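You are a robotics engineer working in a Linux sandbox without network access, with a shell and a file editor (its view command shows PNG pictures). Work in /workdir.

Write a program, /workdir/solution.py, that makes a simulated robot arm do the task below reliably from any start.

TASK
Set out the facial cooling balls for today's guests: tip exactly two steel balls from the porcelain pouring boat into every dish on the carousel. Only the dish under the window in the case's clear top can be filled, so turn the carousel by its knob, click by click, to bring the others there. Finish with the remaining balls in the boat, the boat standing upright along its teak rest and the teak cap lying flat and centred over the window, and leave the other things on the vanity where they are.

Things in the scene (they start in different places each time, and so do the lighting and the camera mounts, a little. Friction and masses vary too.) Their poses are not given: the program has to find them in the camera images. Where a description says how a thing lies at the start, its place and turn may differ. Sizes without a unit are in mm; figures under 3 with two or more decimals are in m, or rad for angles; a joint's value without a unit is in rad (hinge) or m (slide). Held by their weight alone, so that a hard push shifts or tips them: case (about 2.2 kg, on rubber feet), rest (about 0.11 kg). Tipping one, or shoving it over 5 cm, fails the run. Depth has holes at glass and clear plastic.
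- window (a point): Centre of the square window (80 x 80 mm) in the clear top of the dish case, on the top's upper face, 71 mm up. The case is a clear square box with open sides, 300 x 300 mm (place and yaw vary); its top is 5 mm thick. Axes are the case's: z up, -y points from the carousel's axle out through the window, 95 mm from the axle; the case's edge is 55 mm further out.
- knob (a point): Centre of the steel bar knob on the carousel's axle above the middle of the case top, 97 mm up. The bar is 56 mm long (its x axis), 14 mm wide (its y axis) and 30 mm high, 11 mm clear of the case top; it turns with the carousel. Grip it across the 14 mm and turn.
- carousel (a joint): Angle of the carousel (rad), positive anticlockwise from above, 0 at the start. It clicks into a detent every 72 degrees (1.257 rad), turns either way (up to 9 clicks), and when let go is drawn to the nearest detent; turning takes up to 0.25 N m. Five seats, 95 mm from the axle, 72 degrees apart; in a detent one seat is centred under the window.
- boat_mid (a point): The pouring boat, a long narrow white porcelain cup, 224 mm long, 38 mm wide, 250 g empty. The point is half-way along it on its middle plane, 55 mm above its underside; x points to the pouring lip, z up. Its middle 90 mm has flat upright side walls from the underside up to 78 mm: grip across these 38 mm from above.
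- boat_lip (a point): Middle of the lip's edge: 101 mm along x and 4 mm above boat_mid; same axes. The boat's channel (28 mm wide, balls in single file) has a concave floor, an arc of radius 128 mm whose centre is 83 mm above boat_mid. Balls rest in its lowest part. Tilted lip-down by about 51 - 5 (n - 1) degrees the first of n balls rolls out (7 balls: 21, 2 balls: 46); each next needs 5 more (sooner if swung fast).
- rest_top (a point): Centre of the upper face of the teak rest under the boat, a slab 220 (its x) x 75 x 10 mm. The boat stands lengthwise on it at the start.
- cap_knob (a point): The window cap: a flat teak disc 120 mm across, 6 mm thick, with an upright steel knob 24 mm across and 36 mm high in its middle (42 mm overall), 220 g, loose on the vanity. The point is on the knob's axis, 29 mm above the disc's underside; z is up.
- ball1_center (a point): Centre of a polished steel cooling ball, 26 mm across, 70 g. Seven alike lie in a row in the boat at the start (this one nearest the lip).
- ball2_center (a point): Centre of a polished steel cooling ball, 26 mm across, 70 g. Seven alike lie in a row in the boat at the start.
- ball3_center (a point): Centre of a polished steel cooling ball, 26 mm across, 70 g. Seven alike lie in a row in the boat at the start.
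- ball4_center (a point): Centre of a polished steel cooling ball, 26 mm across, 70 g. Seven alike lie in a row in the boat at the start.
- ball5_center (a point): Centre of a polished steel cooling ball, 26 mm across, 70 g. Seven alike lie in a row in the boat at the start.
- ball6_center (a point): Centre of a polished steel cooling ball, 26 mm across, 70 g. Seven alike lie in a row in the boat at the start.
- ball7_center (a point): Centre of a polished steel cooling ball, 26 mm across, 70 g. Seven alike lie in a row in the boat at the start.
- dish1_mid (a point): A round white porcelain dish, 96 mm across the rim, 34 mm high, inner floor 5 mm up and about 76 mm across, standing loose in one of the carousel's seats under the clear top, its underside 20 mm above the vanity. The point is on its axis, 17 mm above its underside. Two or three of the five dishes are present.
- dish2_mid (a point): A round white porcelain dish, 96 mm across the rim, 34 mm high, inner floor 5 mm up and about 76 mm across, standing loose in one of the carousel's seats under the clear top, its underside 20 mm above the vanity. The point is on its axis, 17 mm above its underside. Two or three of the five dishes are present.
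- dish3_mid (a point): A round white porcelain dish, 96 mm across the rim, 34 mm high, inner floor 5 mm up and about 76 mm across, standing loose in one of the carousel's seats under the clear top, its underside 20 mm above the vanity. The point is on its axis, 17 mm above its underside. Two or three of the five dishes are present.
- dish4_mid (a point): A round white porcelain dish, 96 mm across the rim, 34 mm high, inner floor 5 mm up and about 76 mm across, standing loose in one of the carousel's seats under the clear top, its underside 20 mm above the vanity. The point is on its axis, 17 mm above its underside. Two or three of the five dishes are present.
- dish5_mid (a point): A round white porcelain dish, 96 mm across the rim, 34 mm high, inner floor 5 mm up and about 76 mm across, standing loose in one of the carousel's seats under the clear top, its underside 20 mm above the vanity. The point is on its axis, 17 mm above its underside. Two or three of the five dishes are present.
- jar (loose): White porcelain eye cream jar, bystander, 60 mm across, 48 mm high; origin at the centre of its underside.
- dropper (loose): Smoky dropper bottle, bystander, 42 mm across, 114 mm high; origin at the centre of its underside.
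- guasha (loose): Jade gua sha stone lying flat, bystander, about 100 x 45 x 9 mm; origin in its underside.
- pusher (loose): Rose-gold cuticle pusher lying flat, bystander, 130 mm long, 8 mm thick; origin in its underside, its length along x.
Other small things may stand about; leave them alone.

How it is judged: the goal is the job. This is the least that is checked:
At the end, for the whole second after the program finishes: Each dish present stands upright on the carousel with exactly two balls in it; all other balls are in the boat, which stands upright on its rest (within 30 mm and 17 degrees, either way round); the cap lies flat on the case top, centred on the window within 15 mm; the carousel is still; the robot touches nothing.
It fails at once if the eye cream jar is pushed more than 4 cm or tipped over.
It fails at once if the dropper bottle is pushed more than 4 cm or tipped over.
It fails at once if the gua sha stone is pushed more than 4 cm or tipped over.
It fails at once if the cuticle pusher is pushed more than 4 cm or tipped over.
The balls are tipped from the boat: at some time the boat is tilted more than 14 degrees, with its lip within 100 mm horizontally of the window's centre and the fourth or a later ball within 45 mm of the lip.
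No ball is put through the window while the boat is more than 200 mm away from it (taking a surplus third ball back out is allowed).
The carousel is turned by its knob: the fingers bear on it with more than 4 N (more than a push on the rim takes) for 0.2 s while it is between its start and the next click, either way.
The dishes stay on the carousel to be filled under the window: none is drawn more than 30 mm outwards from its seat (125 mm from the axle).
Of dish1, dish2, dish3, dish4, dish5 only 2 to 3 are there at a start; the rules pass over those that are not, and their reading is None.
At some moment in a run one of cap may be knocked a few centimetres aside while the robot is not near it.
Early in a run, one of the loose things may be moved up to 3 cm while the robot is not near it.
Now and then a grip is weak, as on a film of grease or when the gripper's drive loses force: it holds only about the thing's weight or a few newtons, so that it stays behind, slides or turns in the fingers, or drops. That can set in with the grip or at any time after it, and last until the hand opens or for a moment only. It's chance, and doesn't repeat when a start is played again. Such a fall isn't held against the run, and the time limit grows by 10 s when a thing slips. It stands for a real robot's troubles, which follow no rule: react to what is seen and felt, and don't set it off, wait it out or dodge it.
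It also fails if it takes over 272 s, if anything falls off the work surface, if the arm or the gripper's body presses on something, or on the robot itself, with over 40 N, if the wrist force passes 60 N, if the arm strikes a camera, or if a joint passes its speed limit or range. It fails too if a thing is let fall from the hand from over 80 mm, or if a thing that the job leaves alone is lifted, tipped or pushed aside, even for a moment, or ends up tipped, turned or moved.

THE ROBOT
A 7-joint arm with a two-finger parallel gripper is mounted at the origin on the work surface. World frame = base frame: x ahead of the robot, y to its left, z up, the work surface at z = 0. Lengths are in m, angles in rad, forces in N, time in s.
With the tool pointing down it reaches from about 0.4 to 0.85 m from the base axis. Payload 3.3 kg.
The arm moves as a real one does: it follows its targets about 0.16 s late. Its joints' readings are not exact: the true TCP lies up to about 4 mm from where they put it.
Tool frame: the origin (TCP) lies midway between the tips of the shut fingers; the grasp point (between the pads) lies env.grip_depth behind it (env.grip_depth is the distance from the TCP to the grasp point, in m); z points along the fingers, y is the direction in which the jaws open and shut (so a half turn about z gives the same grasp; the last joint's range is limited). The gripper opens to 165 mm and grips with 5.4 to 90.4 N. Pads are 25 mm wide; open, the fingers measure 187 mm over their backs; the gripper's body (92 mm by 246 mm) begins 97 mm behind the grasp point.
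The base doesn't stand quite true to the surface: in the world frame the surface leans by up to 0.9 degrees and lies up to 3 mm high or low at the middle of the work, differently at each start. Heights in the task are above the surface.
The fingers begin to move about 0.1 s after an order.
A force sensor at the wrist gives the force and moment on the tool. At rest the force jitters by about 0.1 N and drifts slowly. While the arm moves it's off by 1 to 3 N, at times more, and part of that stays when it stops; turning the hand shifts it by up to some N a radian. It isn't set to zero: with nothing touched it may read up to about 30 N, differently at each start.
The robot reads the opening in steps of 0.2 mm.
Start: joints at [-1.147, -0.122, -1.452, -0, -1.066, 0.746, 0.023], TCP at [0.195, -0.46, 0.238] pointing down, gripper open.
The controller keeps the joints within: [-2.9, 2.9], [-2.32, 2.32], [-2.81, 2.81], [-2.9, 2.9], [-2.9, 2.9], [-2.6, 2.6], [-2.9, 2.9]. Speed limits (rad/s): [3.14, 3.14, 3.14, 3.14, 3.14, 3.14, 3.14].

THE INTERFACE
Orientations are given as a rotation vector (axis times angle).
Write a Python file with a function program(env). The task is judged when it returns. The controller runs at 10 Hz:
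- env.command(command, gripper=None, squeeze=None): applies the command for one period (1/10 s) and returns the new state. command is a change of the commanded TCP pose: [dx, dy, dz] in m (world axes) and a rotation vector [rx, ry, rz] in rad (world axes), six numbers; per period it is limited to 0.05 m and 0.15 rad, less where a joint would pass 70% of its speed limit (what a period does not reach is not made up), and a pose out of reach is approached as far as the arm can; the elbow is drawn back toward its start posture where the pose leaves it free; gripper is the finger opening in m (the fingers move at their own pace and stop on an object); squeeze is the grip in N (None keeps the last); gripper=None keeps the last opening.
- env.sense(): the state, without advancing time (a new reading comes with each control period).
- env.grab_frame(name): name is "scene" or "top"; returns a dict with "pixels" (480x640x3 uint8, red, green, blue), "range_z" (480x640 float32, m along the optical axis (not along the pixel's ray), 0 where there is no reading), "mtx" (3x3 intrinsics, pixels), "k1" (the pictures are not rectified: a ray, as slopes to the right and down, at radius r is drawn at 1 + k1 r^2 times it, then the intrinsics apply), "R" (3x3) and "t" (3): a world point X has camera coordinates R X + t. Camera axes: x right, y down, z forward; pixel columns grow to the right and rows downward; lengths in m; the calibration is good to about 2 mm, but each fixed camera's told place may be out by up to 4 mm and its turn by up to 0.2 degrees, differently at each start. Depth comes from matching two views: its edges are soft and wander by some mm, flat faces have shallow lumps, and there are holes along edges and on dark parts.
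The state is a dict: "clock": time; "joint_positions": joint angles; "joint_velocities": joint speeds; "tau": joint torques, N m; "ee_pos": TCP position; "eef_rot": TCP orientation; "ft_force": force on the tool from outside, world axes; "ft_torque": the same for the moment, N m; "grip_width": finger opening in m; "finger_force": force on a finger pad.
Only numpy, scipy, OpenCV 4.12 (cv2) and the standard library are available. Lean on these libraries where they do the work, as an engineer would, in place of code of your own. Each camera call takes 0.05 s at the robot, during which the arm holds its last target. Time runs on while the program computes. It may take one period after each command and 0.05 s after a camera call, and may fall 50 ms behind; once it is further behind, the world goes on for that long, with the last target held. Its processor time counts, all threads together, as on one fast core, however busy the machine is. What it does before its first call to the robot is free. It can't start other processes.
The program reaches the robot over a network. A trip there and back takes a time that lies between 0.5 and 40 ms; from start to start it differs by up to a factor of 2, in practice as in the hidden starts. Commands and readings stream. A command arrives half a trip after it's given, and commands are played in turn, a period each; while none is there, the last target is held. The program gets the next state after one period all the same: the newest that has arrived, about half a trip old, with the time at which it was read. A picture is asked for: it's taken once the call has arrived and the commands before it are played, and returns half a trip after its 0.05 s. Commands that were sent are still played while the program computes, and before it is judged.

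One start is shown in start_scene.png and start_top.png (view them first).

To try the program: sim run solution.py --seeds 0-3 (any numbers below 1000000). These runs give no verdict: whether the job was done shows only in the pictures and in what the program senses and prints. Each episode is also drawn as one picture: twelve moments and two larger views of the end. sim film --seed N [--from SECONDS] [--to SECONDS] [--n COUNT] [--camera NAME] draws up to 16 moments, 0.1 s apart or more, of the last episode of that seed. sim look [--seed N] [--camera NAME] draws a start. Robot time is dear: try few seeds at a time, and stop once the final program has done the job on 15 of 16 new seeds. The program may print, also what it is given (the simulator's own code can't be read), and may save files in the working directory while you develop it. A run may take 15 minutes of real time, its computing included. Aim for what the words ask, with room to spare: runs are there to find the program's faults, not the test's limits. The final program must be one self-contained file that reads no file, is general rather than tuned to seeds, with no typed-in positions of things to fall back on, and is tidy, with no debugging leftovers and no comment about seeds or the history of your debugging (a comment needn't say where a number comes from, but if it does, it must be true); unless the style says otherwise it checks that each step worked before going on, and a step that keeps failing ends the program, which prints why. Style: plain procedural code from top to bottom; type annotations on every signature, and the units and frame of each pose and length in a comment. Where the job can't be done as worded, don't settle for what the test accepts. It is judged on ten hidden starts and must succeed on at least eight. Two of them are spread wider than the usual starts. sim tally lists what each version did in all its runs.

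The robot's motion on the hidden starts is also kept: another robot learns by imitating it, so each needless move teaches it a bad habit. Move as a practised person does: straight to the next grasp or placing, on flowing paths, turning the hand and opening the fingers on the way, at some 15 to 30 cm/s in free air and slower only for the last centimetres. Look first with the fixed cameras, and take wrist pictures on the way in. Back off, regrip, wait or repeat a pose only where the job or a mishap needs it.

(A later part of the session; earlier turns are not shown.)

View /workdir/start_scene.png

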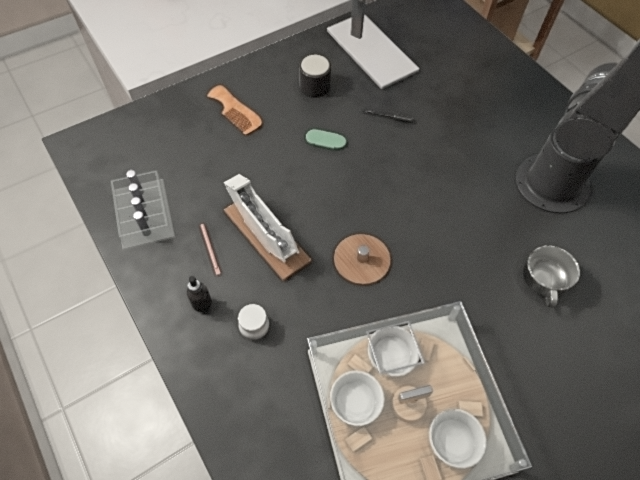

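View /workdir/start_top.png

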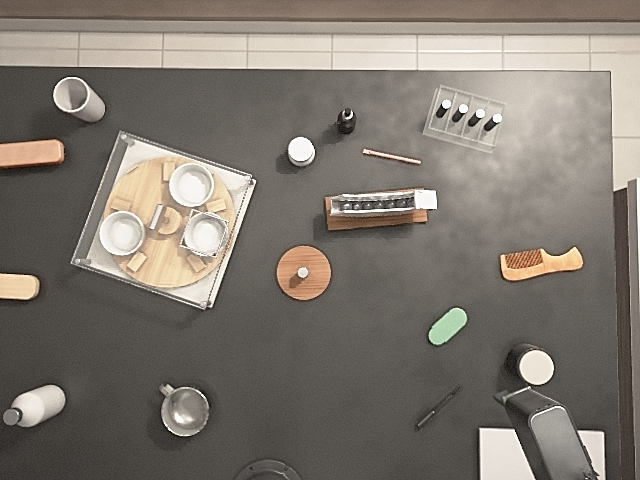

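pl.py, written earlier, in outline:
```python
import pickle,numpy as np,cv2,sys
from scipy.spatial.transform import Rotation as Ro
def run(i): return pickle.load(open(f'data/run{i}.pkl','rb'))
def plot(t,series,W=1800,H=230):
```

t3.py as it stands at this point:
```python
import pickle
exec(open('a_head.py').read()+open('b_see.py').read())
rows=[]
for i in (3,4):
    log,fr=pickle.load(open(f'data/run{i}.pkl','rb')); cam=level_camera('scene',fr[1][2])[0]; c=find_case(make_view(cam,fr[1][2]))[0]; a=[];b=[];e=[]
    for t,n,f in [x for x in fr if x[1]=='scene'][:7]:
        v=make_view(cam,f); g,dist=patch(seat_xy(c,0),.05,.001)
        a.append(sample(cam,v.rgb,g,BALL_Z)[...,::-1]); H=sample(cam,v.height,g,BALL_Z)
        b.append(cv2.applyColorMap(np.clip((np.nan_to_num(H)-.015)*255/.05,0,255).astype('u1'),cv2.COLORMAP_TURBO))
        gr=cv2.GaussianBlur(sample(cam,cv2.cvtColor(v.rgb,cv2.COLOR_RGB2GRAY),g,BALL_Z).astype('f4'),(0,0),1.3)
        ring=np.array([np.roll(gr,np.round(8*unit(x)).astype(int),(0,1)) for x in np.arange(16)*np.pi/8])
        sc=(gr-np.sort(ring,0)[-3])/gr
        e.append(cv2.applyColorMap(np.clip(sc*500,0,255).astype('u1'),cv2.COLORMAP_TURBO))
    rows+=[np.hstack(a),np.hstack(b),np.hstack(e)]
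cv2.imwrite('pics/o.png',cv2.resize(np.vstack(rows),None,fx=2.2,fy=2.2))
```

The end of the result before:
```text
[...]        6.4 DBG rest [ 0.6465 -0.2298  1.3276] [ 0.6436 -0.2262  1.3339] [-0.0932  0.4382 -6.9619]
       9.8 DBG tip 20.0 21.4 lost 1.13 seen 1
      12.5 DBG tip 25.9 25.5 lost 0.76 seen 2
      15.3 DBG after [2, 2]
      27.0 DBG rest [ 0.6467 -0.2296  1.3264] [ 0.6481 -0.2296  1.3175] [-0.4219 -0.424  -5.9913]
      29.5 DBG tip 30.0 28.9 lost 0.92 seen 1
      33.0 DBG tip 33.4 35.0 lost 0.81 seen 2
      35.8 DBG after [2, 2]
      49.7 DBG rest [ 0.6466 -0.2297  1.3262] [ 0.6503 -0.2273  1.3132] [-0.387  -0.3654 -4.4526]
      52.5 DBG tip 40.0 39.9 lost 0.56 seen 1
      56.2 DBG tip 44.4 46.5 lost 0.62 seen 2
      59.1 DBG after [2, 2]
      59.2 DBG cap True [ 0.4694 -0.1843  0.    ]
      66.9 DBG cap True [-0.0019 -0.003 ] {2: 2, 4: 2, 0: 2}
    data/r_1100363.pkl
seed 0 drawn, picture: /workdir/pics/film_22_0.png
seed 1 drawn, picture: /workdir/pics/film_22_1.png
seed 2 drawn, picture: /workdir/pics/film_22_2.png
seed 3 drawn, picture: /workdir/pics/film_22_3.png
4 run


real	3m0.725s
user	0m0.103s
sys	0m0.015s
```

```bash
cd /workdir; python3 pl.py 2 45 54; cat > pp.py <<'E'
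from pl import *
o=[]
for a in sys.argv[1:]:
    i,t0,t1=map(float,a.split(':')); log,fr=run(int(i)); f0=log[0]; log=[l for l in log if t0<=l['clock']<=t1]; g=lambda k:np.array([l[k] for l in log]); t=g('clock')
    R=Ro.from_rotvec(g('eef_rot')); F=g('ft_force')-f0['ft_force']; e=R.as_euler('ZYX'); side=np.sign(np.sin(e[:,0])); T=g('ft_torque')
    m=side*(-T[:,0]*np.sin(e[:,0])+T[:,1]*np.cos(e[:,0])+2.4*e[:,1])
    o.append(plot(t,[('tilt '+a,side*e[:,1]*57.3+20),('Fz',F[:,2]),('M',m)],H=140,W=950))
if len(o)%2:o.append(o[-1]*0)
cv2.imwrite('pics/o1.png',np.vstack([np.hstack(o[k:k+2]) for k in range(0,len(o),2)]))
E
python3 pp.py 0:12.5:23 0:36:42.5 1:13:21.5 1:39:45.2 2:13:19.5 2:36:43.5 3:27:33 3:49.5:56.3
```

View /workdir/pics/film_22_2.png

View /workdir/pics/o.png

View /workdir/pics/o1.png

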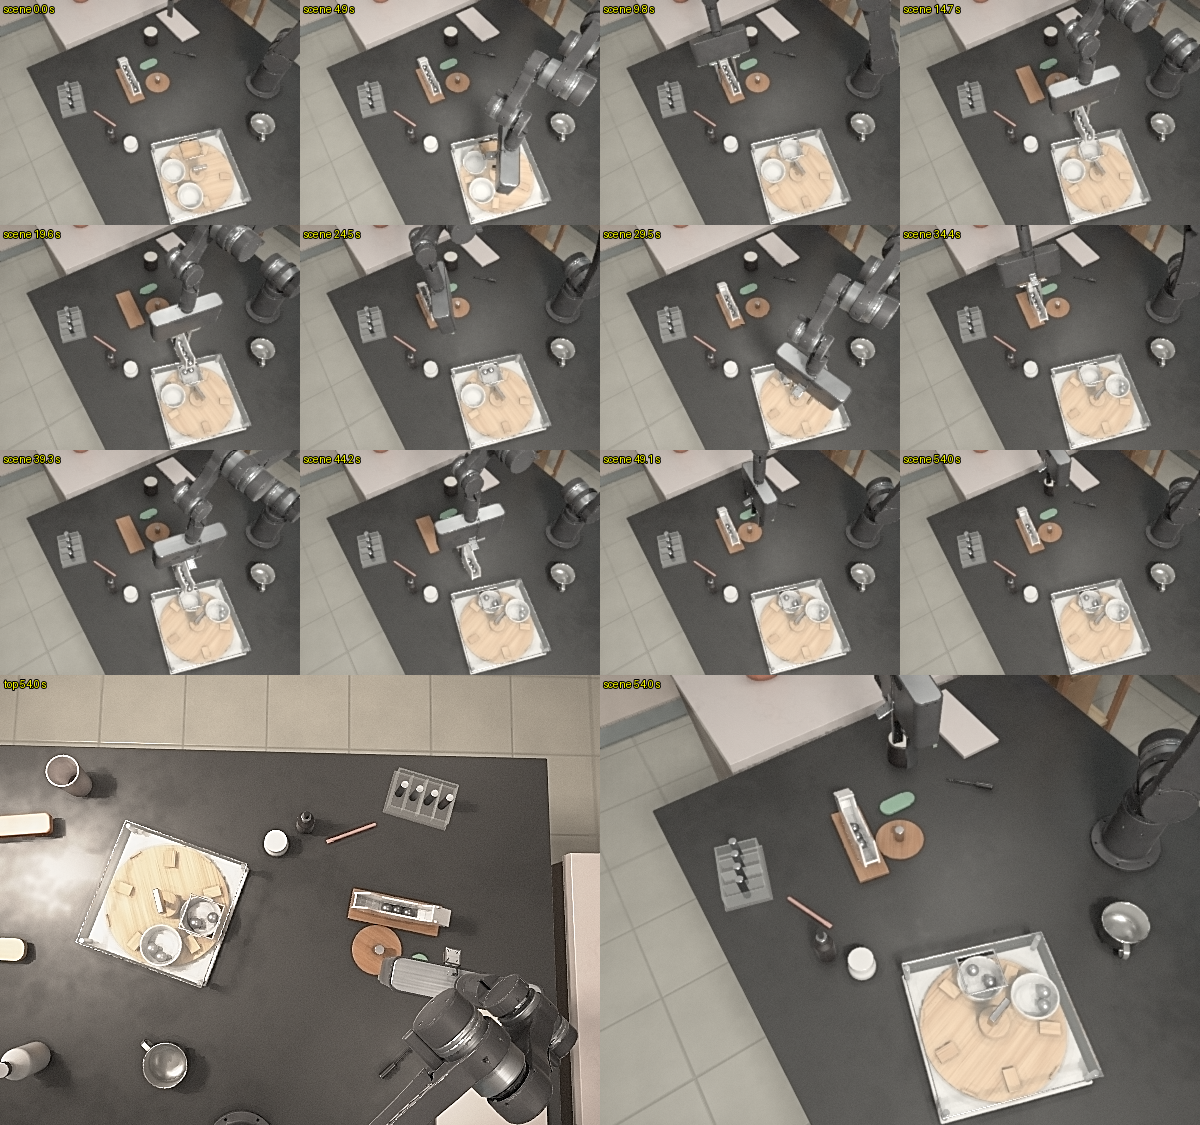

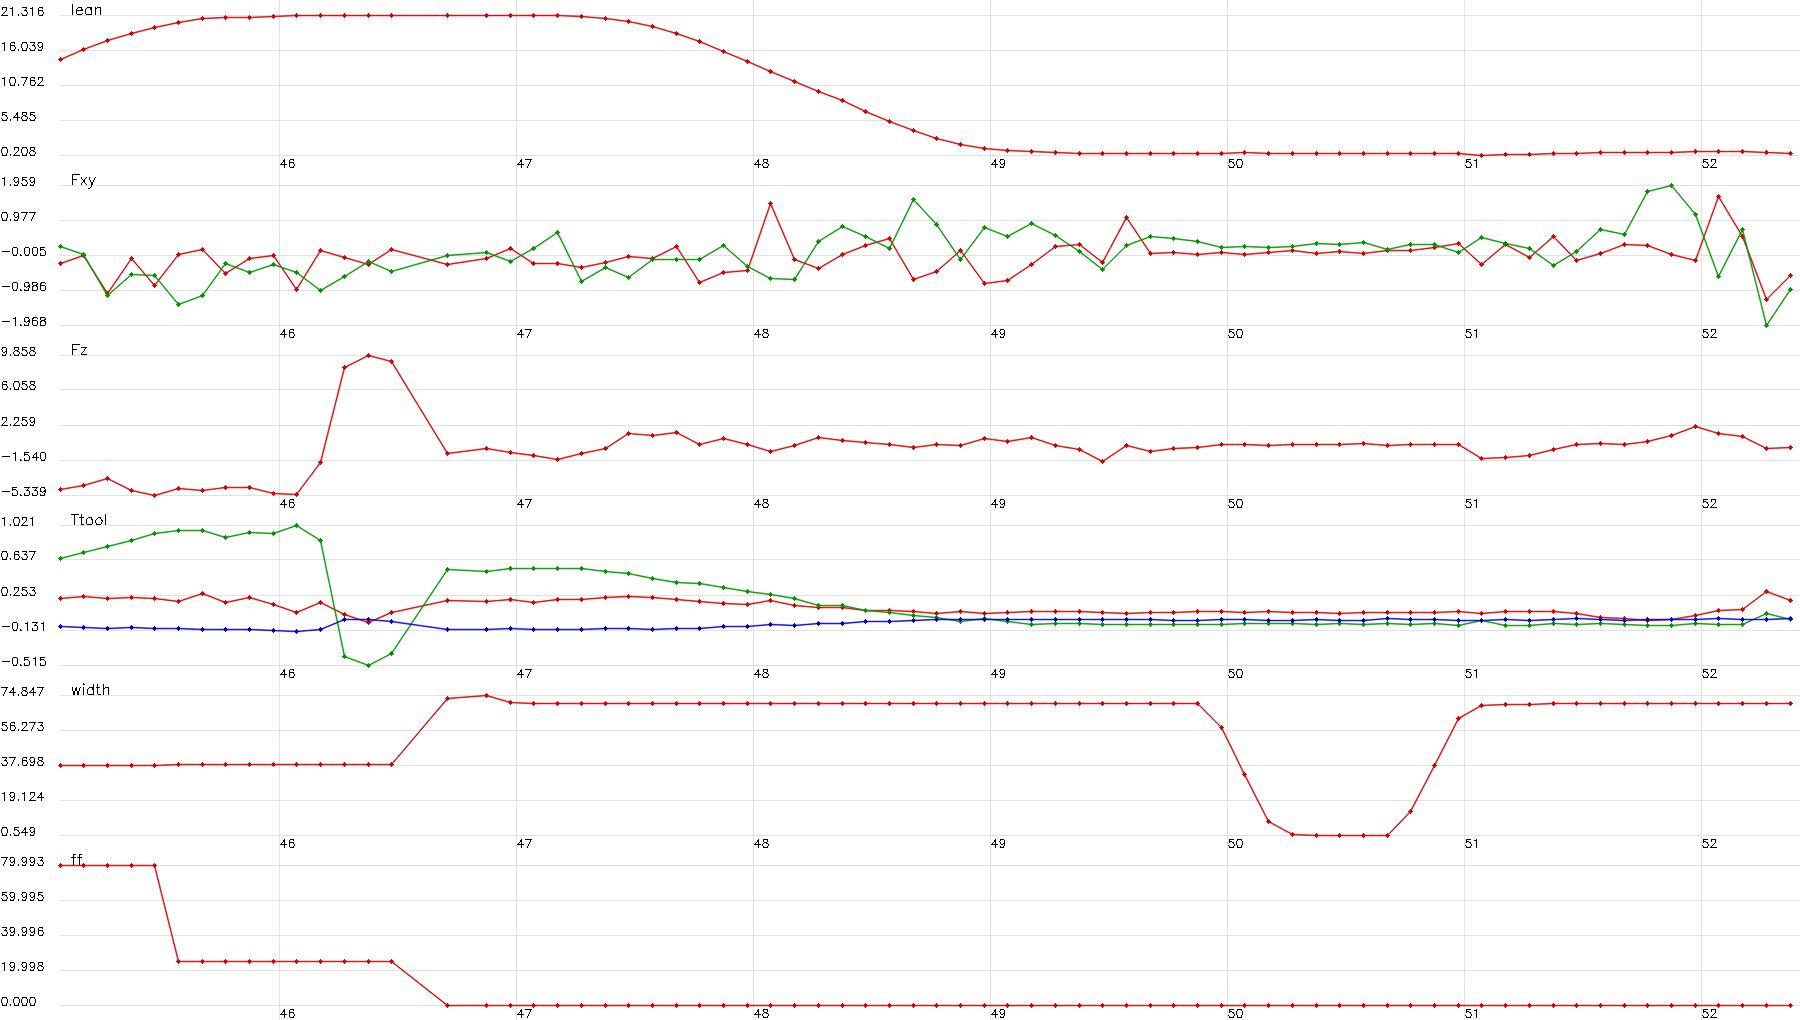

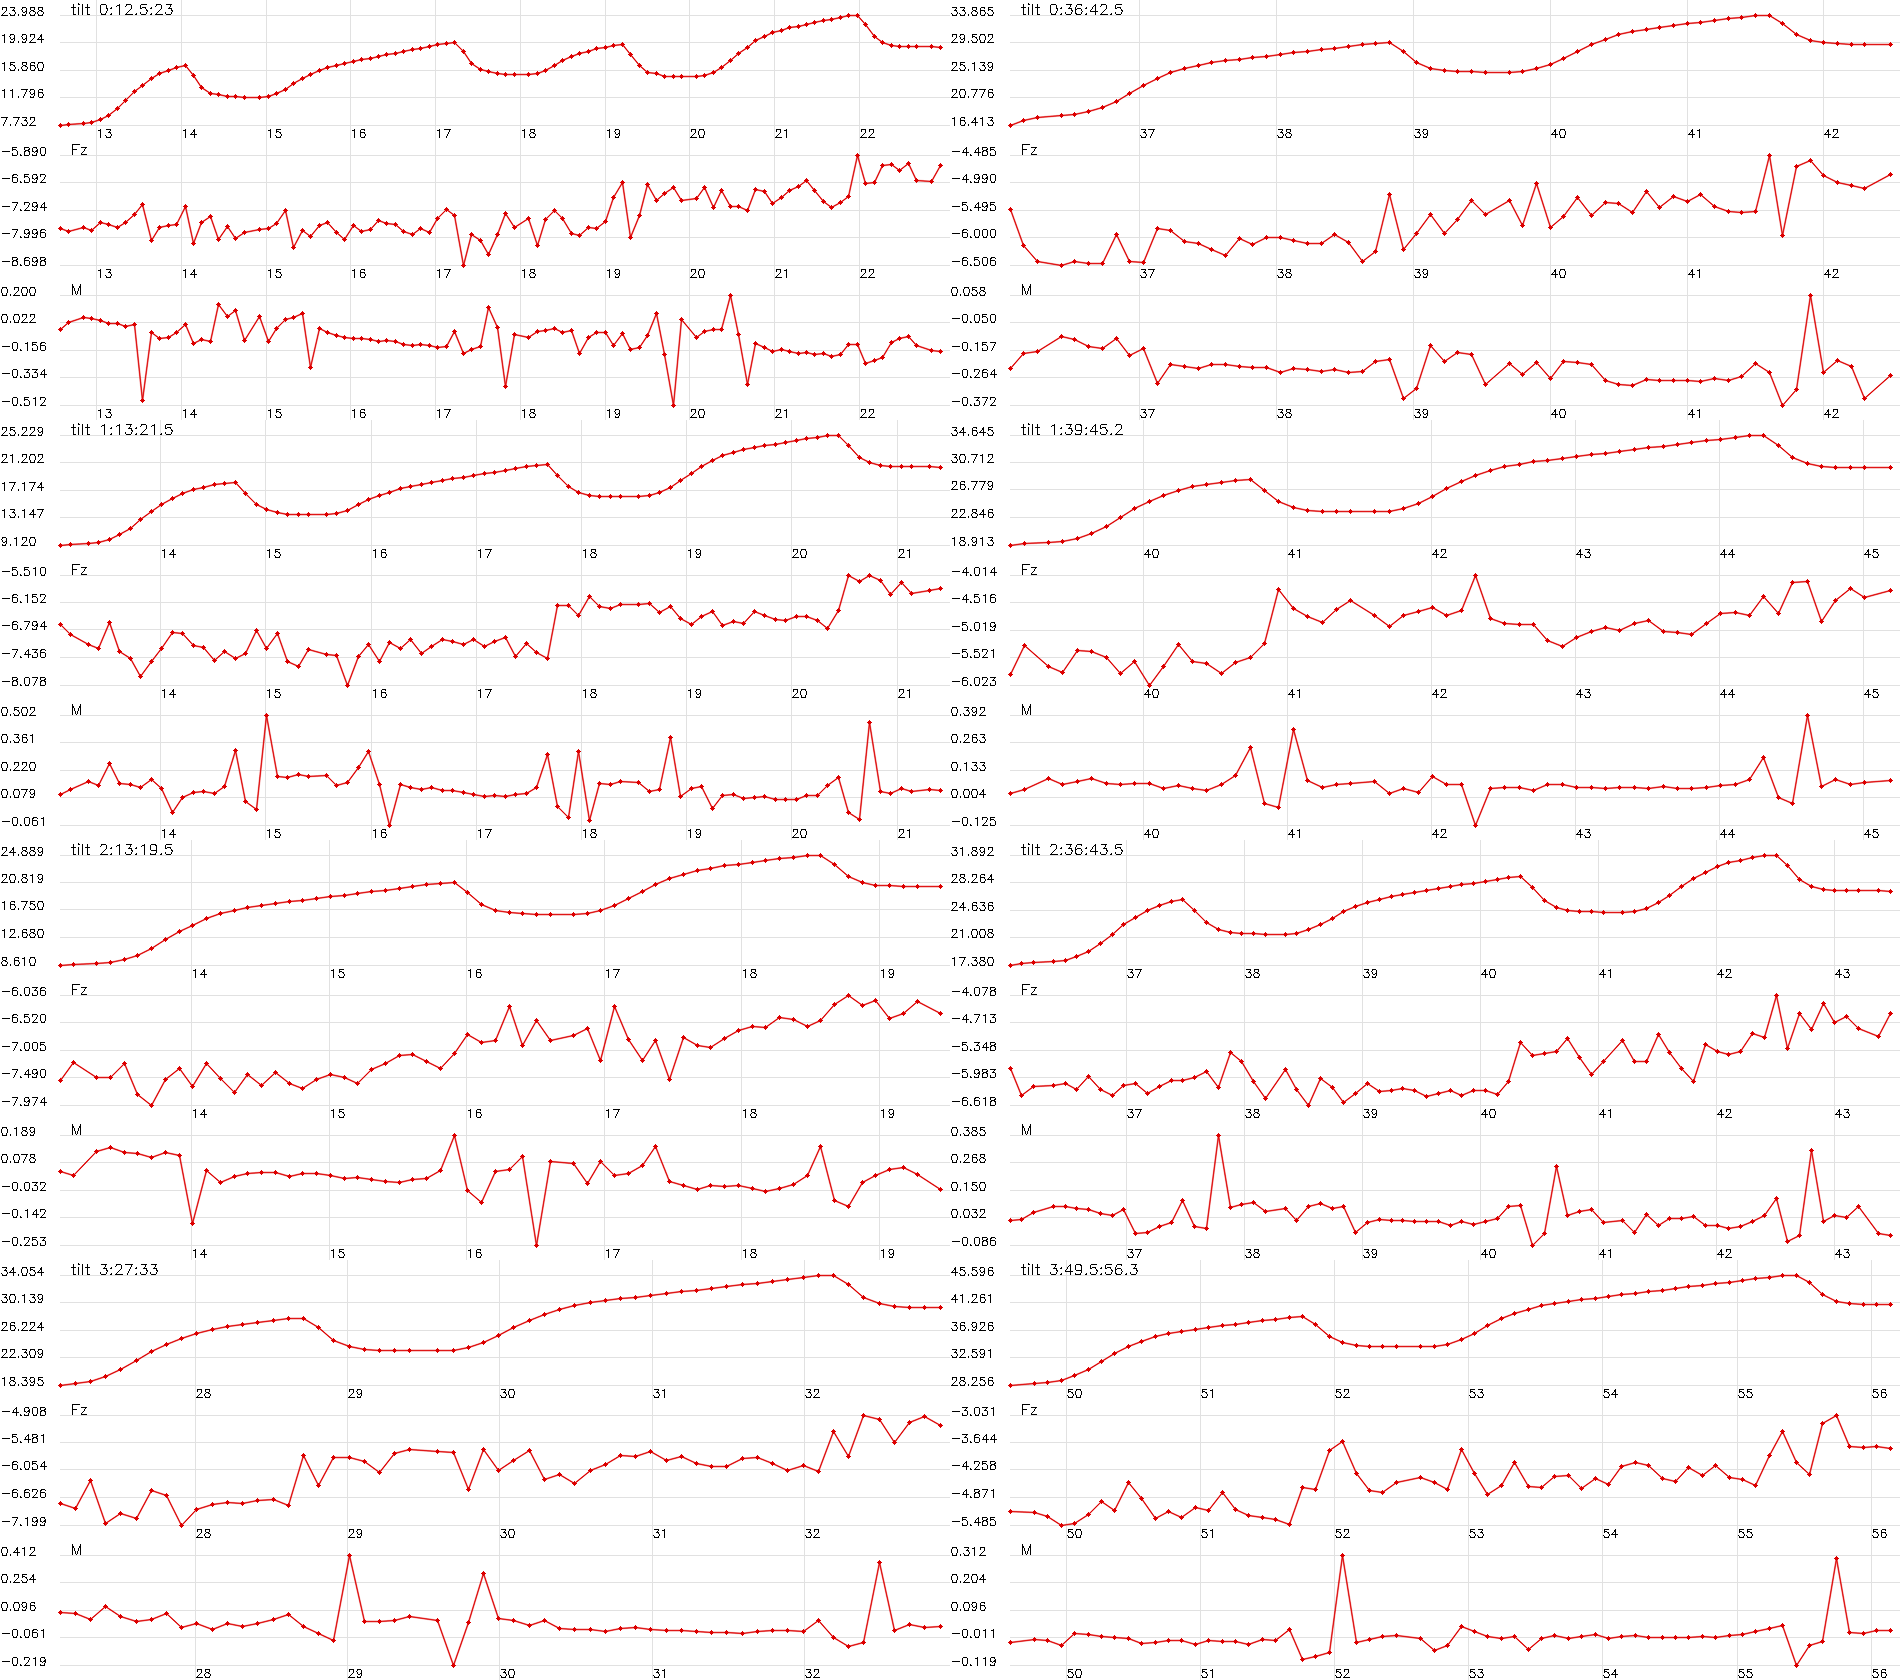

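```bash
cd /workdir; sim film --seed 2 --from 46.4 --to 50.2 --n 12 --camera scene; cat > t4.py <<'E'
import pickle,sys
exec(open('solution.py').read())
np.set_printoptions(precision=3,suppress=True,linewidth=200)
ims=[];prof=[]
for i in map(int,sys.argv[1:]):
    log,fr=pickle.load(open(f'data/run{i}.pkl','rb')); T=np.array([l['clock'] for l in log])
    class E:
        grip_depth=.0115
        def grab_frame(s,n): return [f for t,m,f in fr if m==n][0]
        def sense(s): return log[0]
    r,V=connect(E()); sc=survey(V)
    for t,n,f in fr[2:]:
        st=log[min(np.searchsorted(T,t),len(log)-1)]; r.states.append(st); p=measured_pose(r)
        if n=='scene' and .03<st['grip_width']<.04 and p[2]>.1 and st['finger_force']>5:
            v=make_view(r.cameras[n],f); side=np.sign(np.sin(p[3])); tilt=side*p[4]+BACK_LEAN; u=side*unit(p[3])
            P=points_of(v,v.height>.075)-p[:3]; a=P[:,:2]@u; b=P[:,:2]@[-u[1],u[0]]; Q=tilted(np.c_[a,P[:,2]],-tilt)
            k=(abs(b)<.028)&(abs(Q[:,0])<.14)&(abs(Q[:,1])<.08); Q=Q[k]
            im=np.zeros((160,300,3),'u1'); im[80]=im[:,150]=im[:,250]=80; im[(80-Q[:,1]*1000).astype(int),(150+Q[:,0]*1000).astype(int)]=255; cv2.putText(im,'%d %.0f %d'%(i,tilt*57.3,side),(0,150),0,.5,(0,255,255)); prof.append(im)
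            g,gl=glint_map(v,seat_xy(sc.case,0)); s=[]
            G=gl.copy()
            for _ in range(3): s.append(G.max()); G[np.linalg.norm(g-g[np.unravel_index(G.argmax(),G.shape)],axis=2)<.02]=0
            im=cv2.resize(sample(v.camera,v.rgb,g,.048)[...,::-1],(150,150)); cv2.putText(im,'%d:'%i+' '.join('%d'%(100*x) for x in s),(0,12),0,.45,(0,0,255)); ims.append(im)
def grid(L,n): L=L+[L[0]*0]*(-len(L)%n); return np.vstack([np.hstack(L[k:k+n]) for k in range(0,len(L),n)])
cv2.imwrite('pics/o.png',grid(ims,12)); cv2.imwrite('pics/o1.png',grid(prof,6))
E
python3 t4.py 0 1 2 3
```

View /workdir/pics/o.png

View /workdir/pics/o1.png

```text
picture: /workdir/pics/part_1_2.png
```

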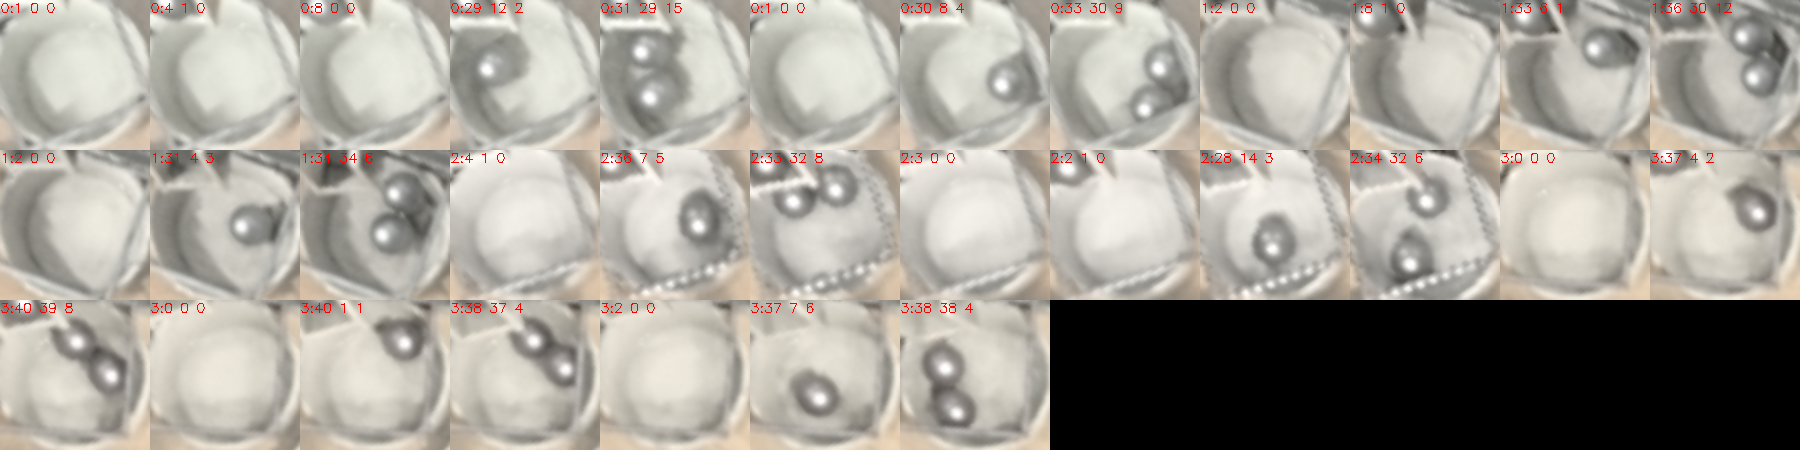

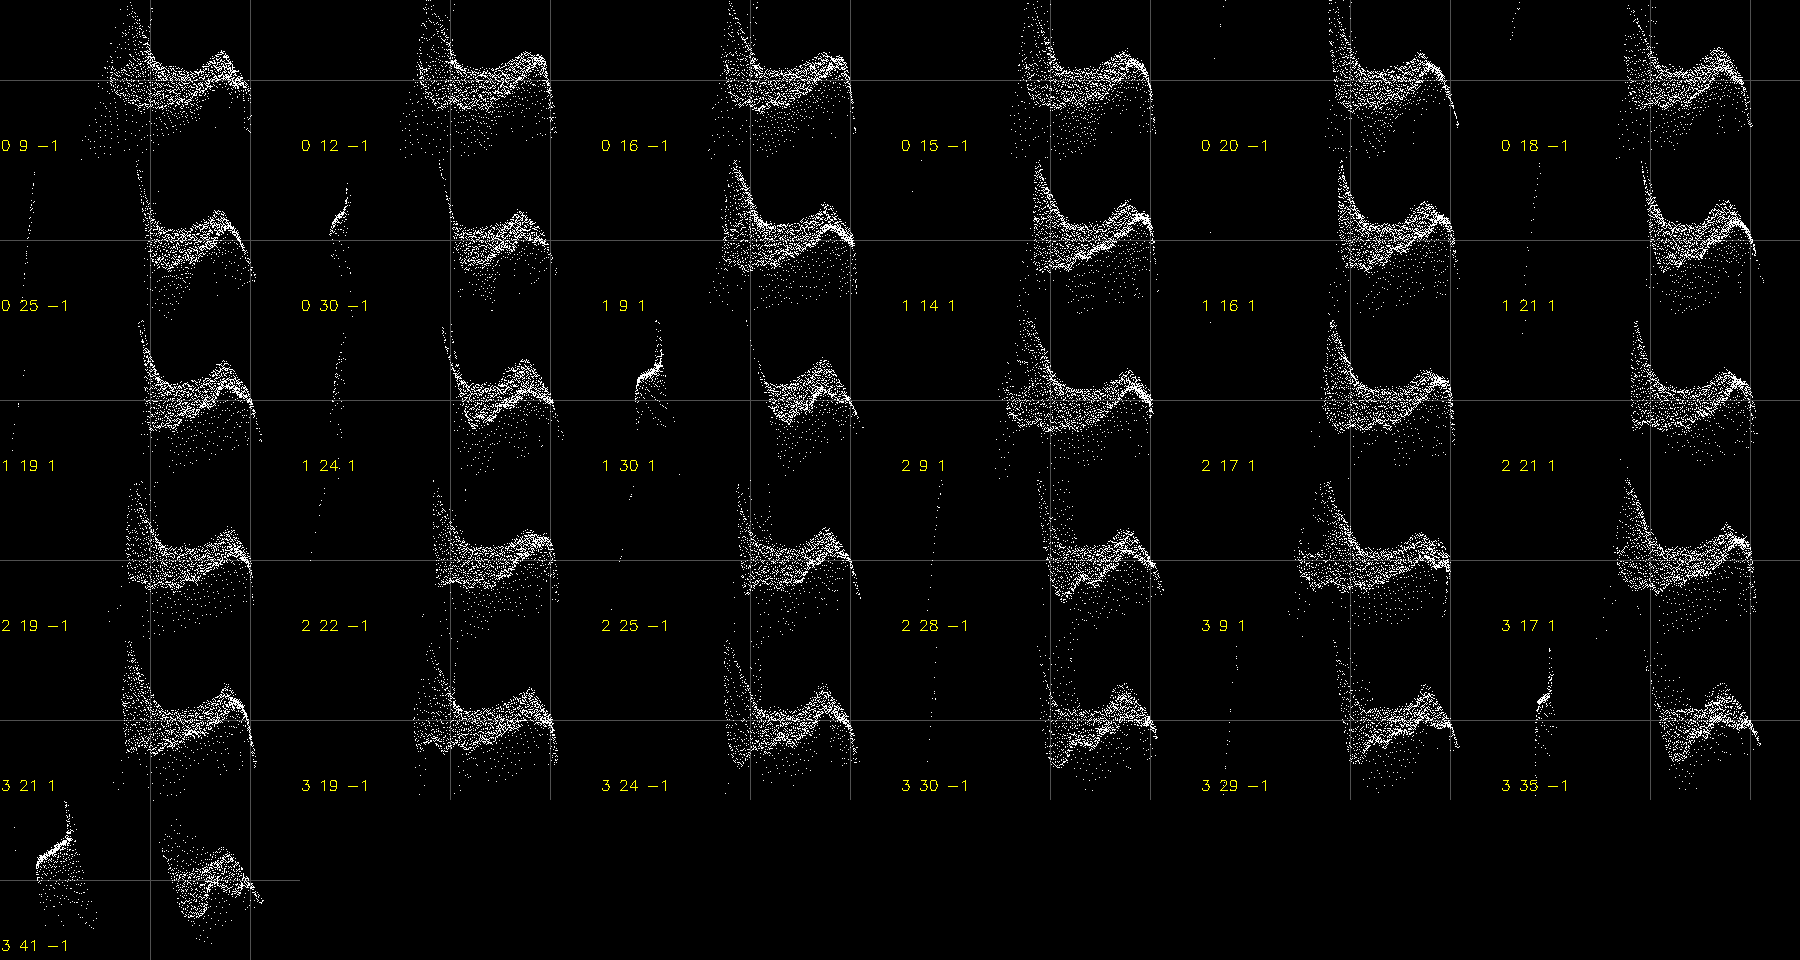

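View /workdir/pics/part_1_2.png

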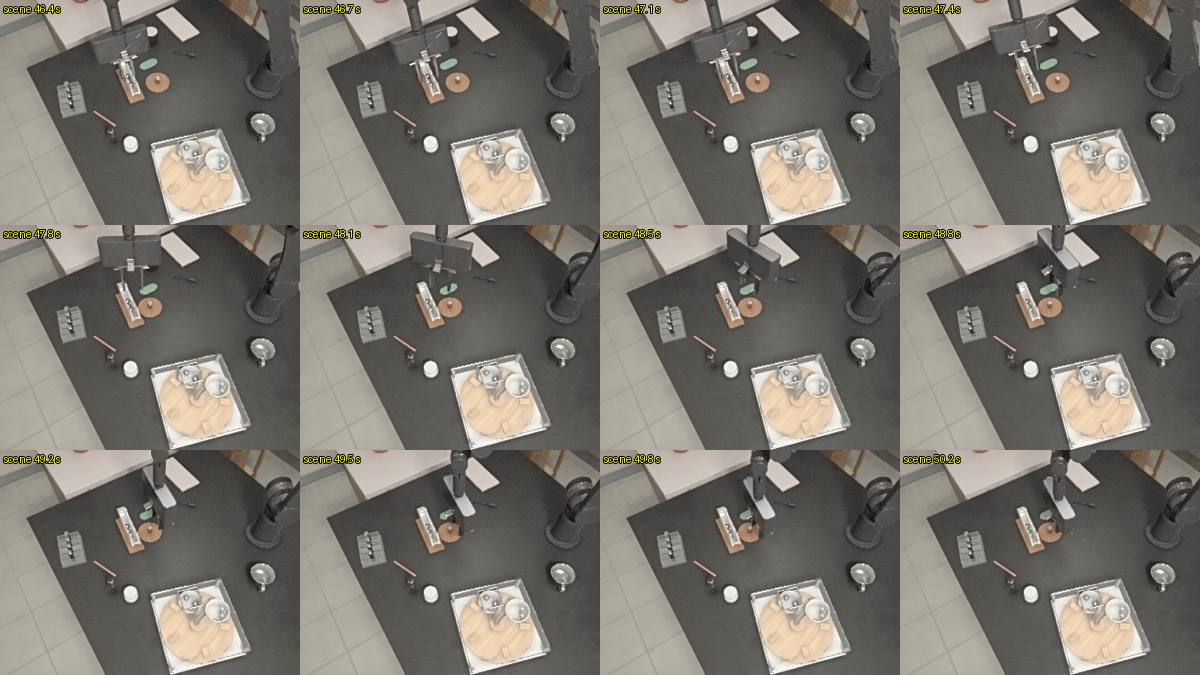

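```bash
cd /workdir; cat > t5.py <<'E'
import pickle,sys
exec(open('solution.py').read())
np.set_printoptions(precision=3,suppress=True,linewidth=200)
A=np.zeros((2,700,900),'f4')
for i in range(4):
    log,fr=pickle.load(open(f'data/run{i}.pkl','rb')); T=np.array([l['clock'] for l in log])
    class E:
        grip_depth=.0115
        def grab_frame(s,n): return [f for t,m,f in fr if m==n][0]
        def sense(s): return log[0]
    r,V=connect(E()); sc=survey(V); o=[]
    for t,n,f in fr[2:]:
        st=log[min(np.searchsorted(T,t),len(log)-1)]; r.states.append(st); p=measured_pose(r)
        v=make_view(r.cameras[n],f)
        if p[2]>.1 and n=='scene' and st['finger_force']>5 and st['grip_width']>.03:
            side=np.sign(np.sin(p[3])); tilt=side*p[4]+BACK_LEAN; u=side*unit(p[3])
            P=points_of(v,v.height>.075)-p[:3]; a=P[:,:2]@u; b=P[:,:2]@[-u[1],u[0]]; Q=tilted(np.c_[a,P[:,2]],-tilt)
            k=(abs(b)<.028)&(abs(Q[:,0]-.075)<.035)&(abs(Q[:,1])<.06); o.append(round(1000*np.percentile(Q[k,1],95)))
        P=Rotation.from_euler('ZY',p[3:]).inv().apply(points_of(v,v.height>.08)-p[:3]); P=P[(abs(P[:,:2])<.15).all(1)&(P[:,2]>-.02)&(P[:,2]<.21)]
        if st['finger_force']<1 or st['grip_width']<.03 or 1:
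            k=abs(P[:,1])<.03; np.add.at(A[0],((630-P[k,2]*3000).astype(int),(450+P[k,0]*3000).astype(int)),1)
            k=abs(P[:,0])<.02; np.add.at(A[1],((630-P[k,2]*3000).astype(int),(450+P[k,1]*3000).astype(int)),1)
    print(i,o)
    F=np.array([l['ft_force'] for l in log])-log[0]['ft_force']; k=np.linalg.norm(F,axis=1); print([(round(T[j],1),F[j].round(0)) for j in np.nonzero(k>12)[0]][::2])
im=np.clip(np.hstack(A)*60,0,255).astype('u1'); im[30::150]=128; im[:,::150]=128
cv2.imwrite('pics/o1.png',im)
from pl import *
log,fr=run(3); g=lambda k:np.array([l[k] for l in log]); t=g('clock')
cv2.imwrite('pics/o.png',plot(t,[('pos',g('ee_pos')),('speed',np.r_[0,np.linalg.norm(np.diff(g('ee_pos'),axis=0),axis=1)/np.diff(t)]),('q',g('joint_positions')),('F',g('ft_force')-log[0]['ft_force']),('w',g('grip_width'))]))
E
python3 t5.py
```

View /workdir/pics/o.png

View /workdir/pics/o1.png

```text
0 [22, 23, 22, 22, 19, 25, 22, 22]
[(np.float64(44.4), array([-1., -0., 13.])), (np.float64(51.5), array([-6., -0., 21.]))]
1 [26, 29, 30, 30, 29, 32, 31]
[(np.float64(55.1), array([-2.,  1., 12.])), (np.float64(55.3), array([-2.,  1., 13.]))]
2 [22, 23, 23, 23, 23, 24, 24]
[(np.float64(27.2), array([-12.,  -0.,  11.]))]
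3 [20, 24, 24, 23, 24, 25, 23, 23, 23]
[(np.float64(65.3), array([-3., -0., 15.])), (np.float64(65.5), array([-4., -1., 14.]))]
```

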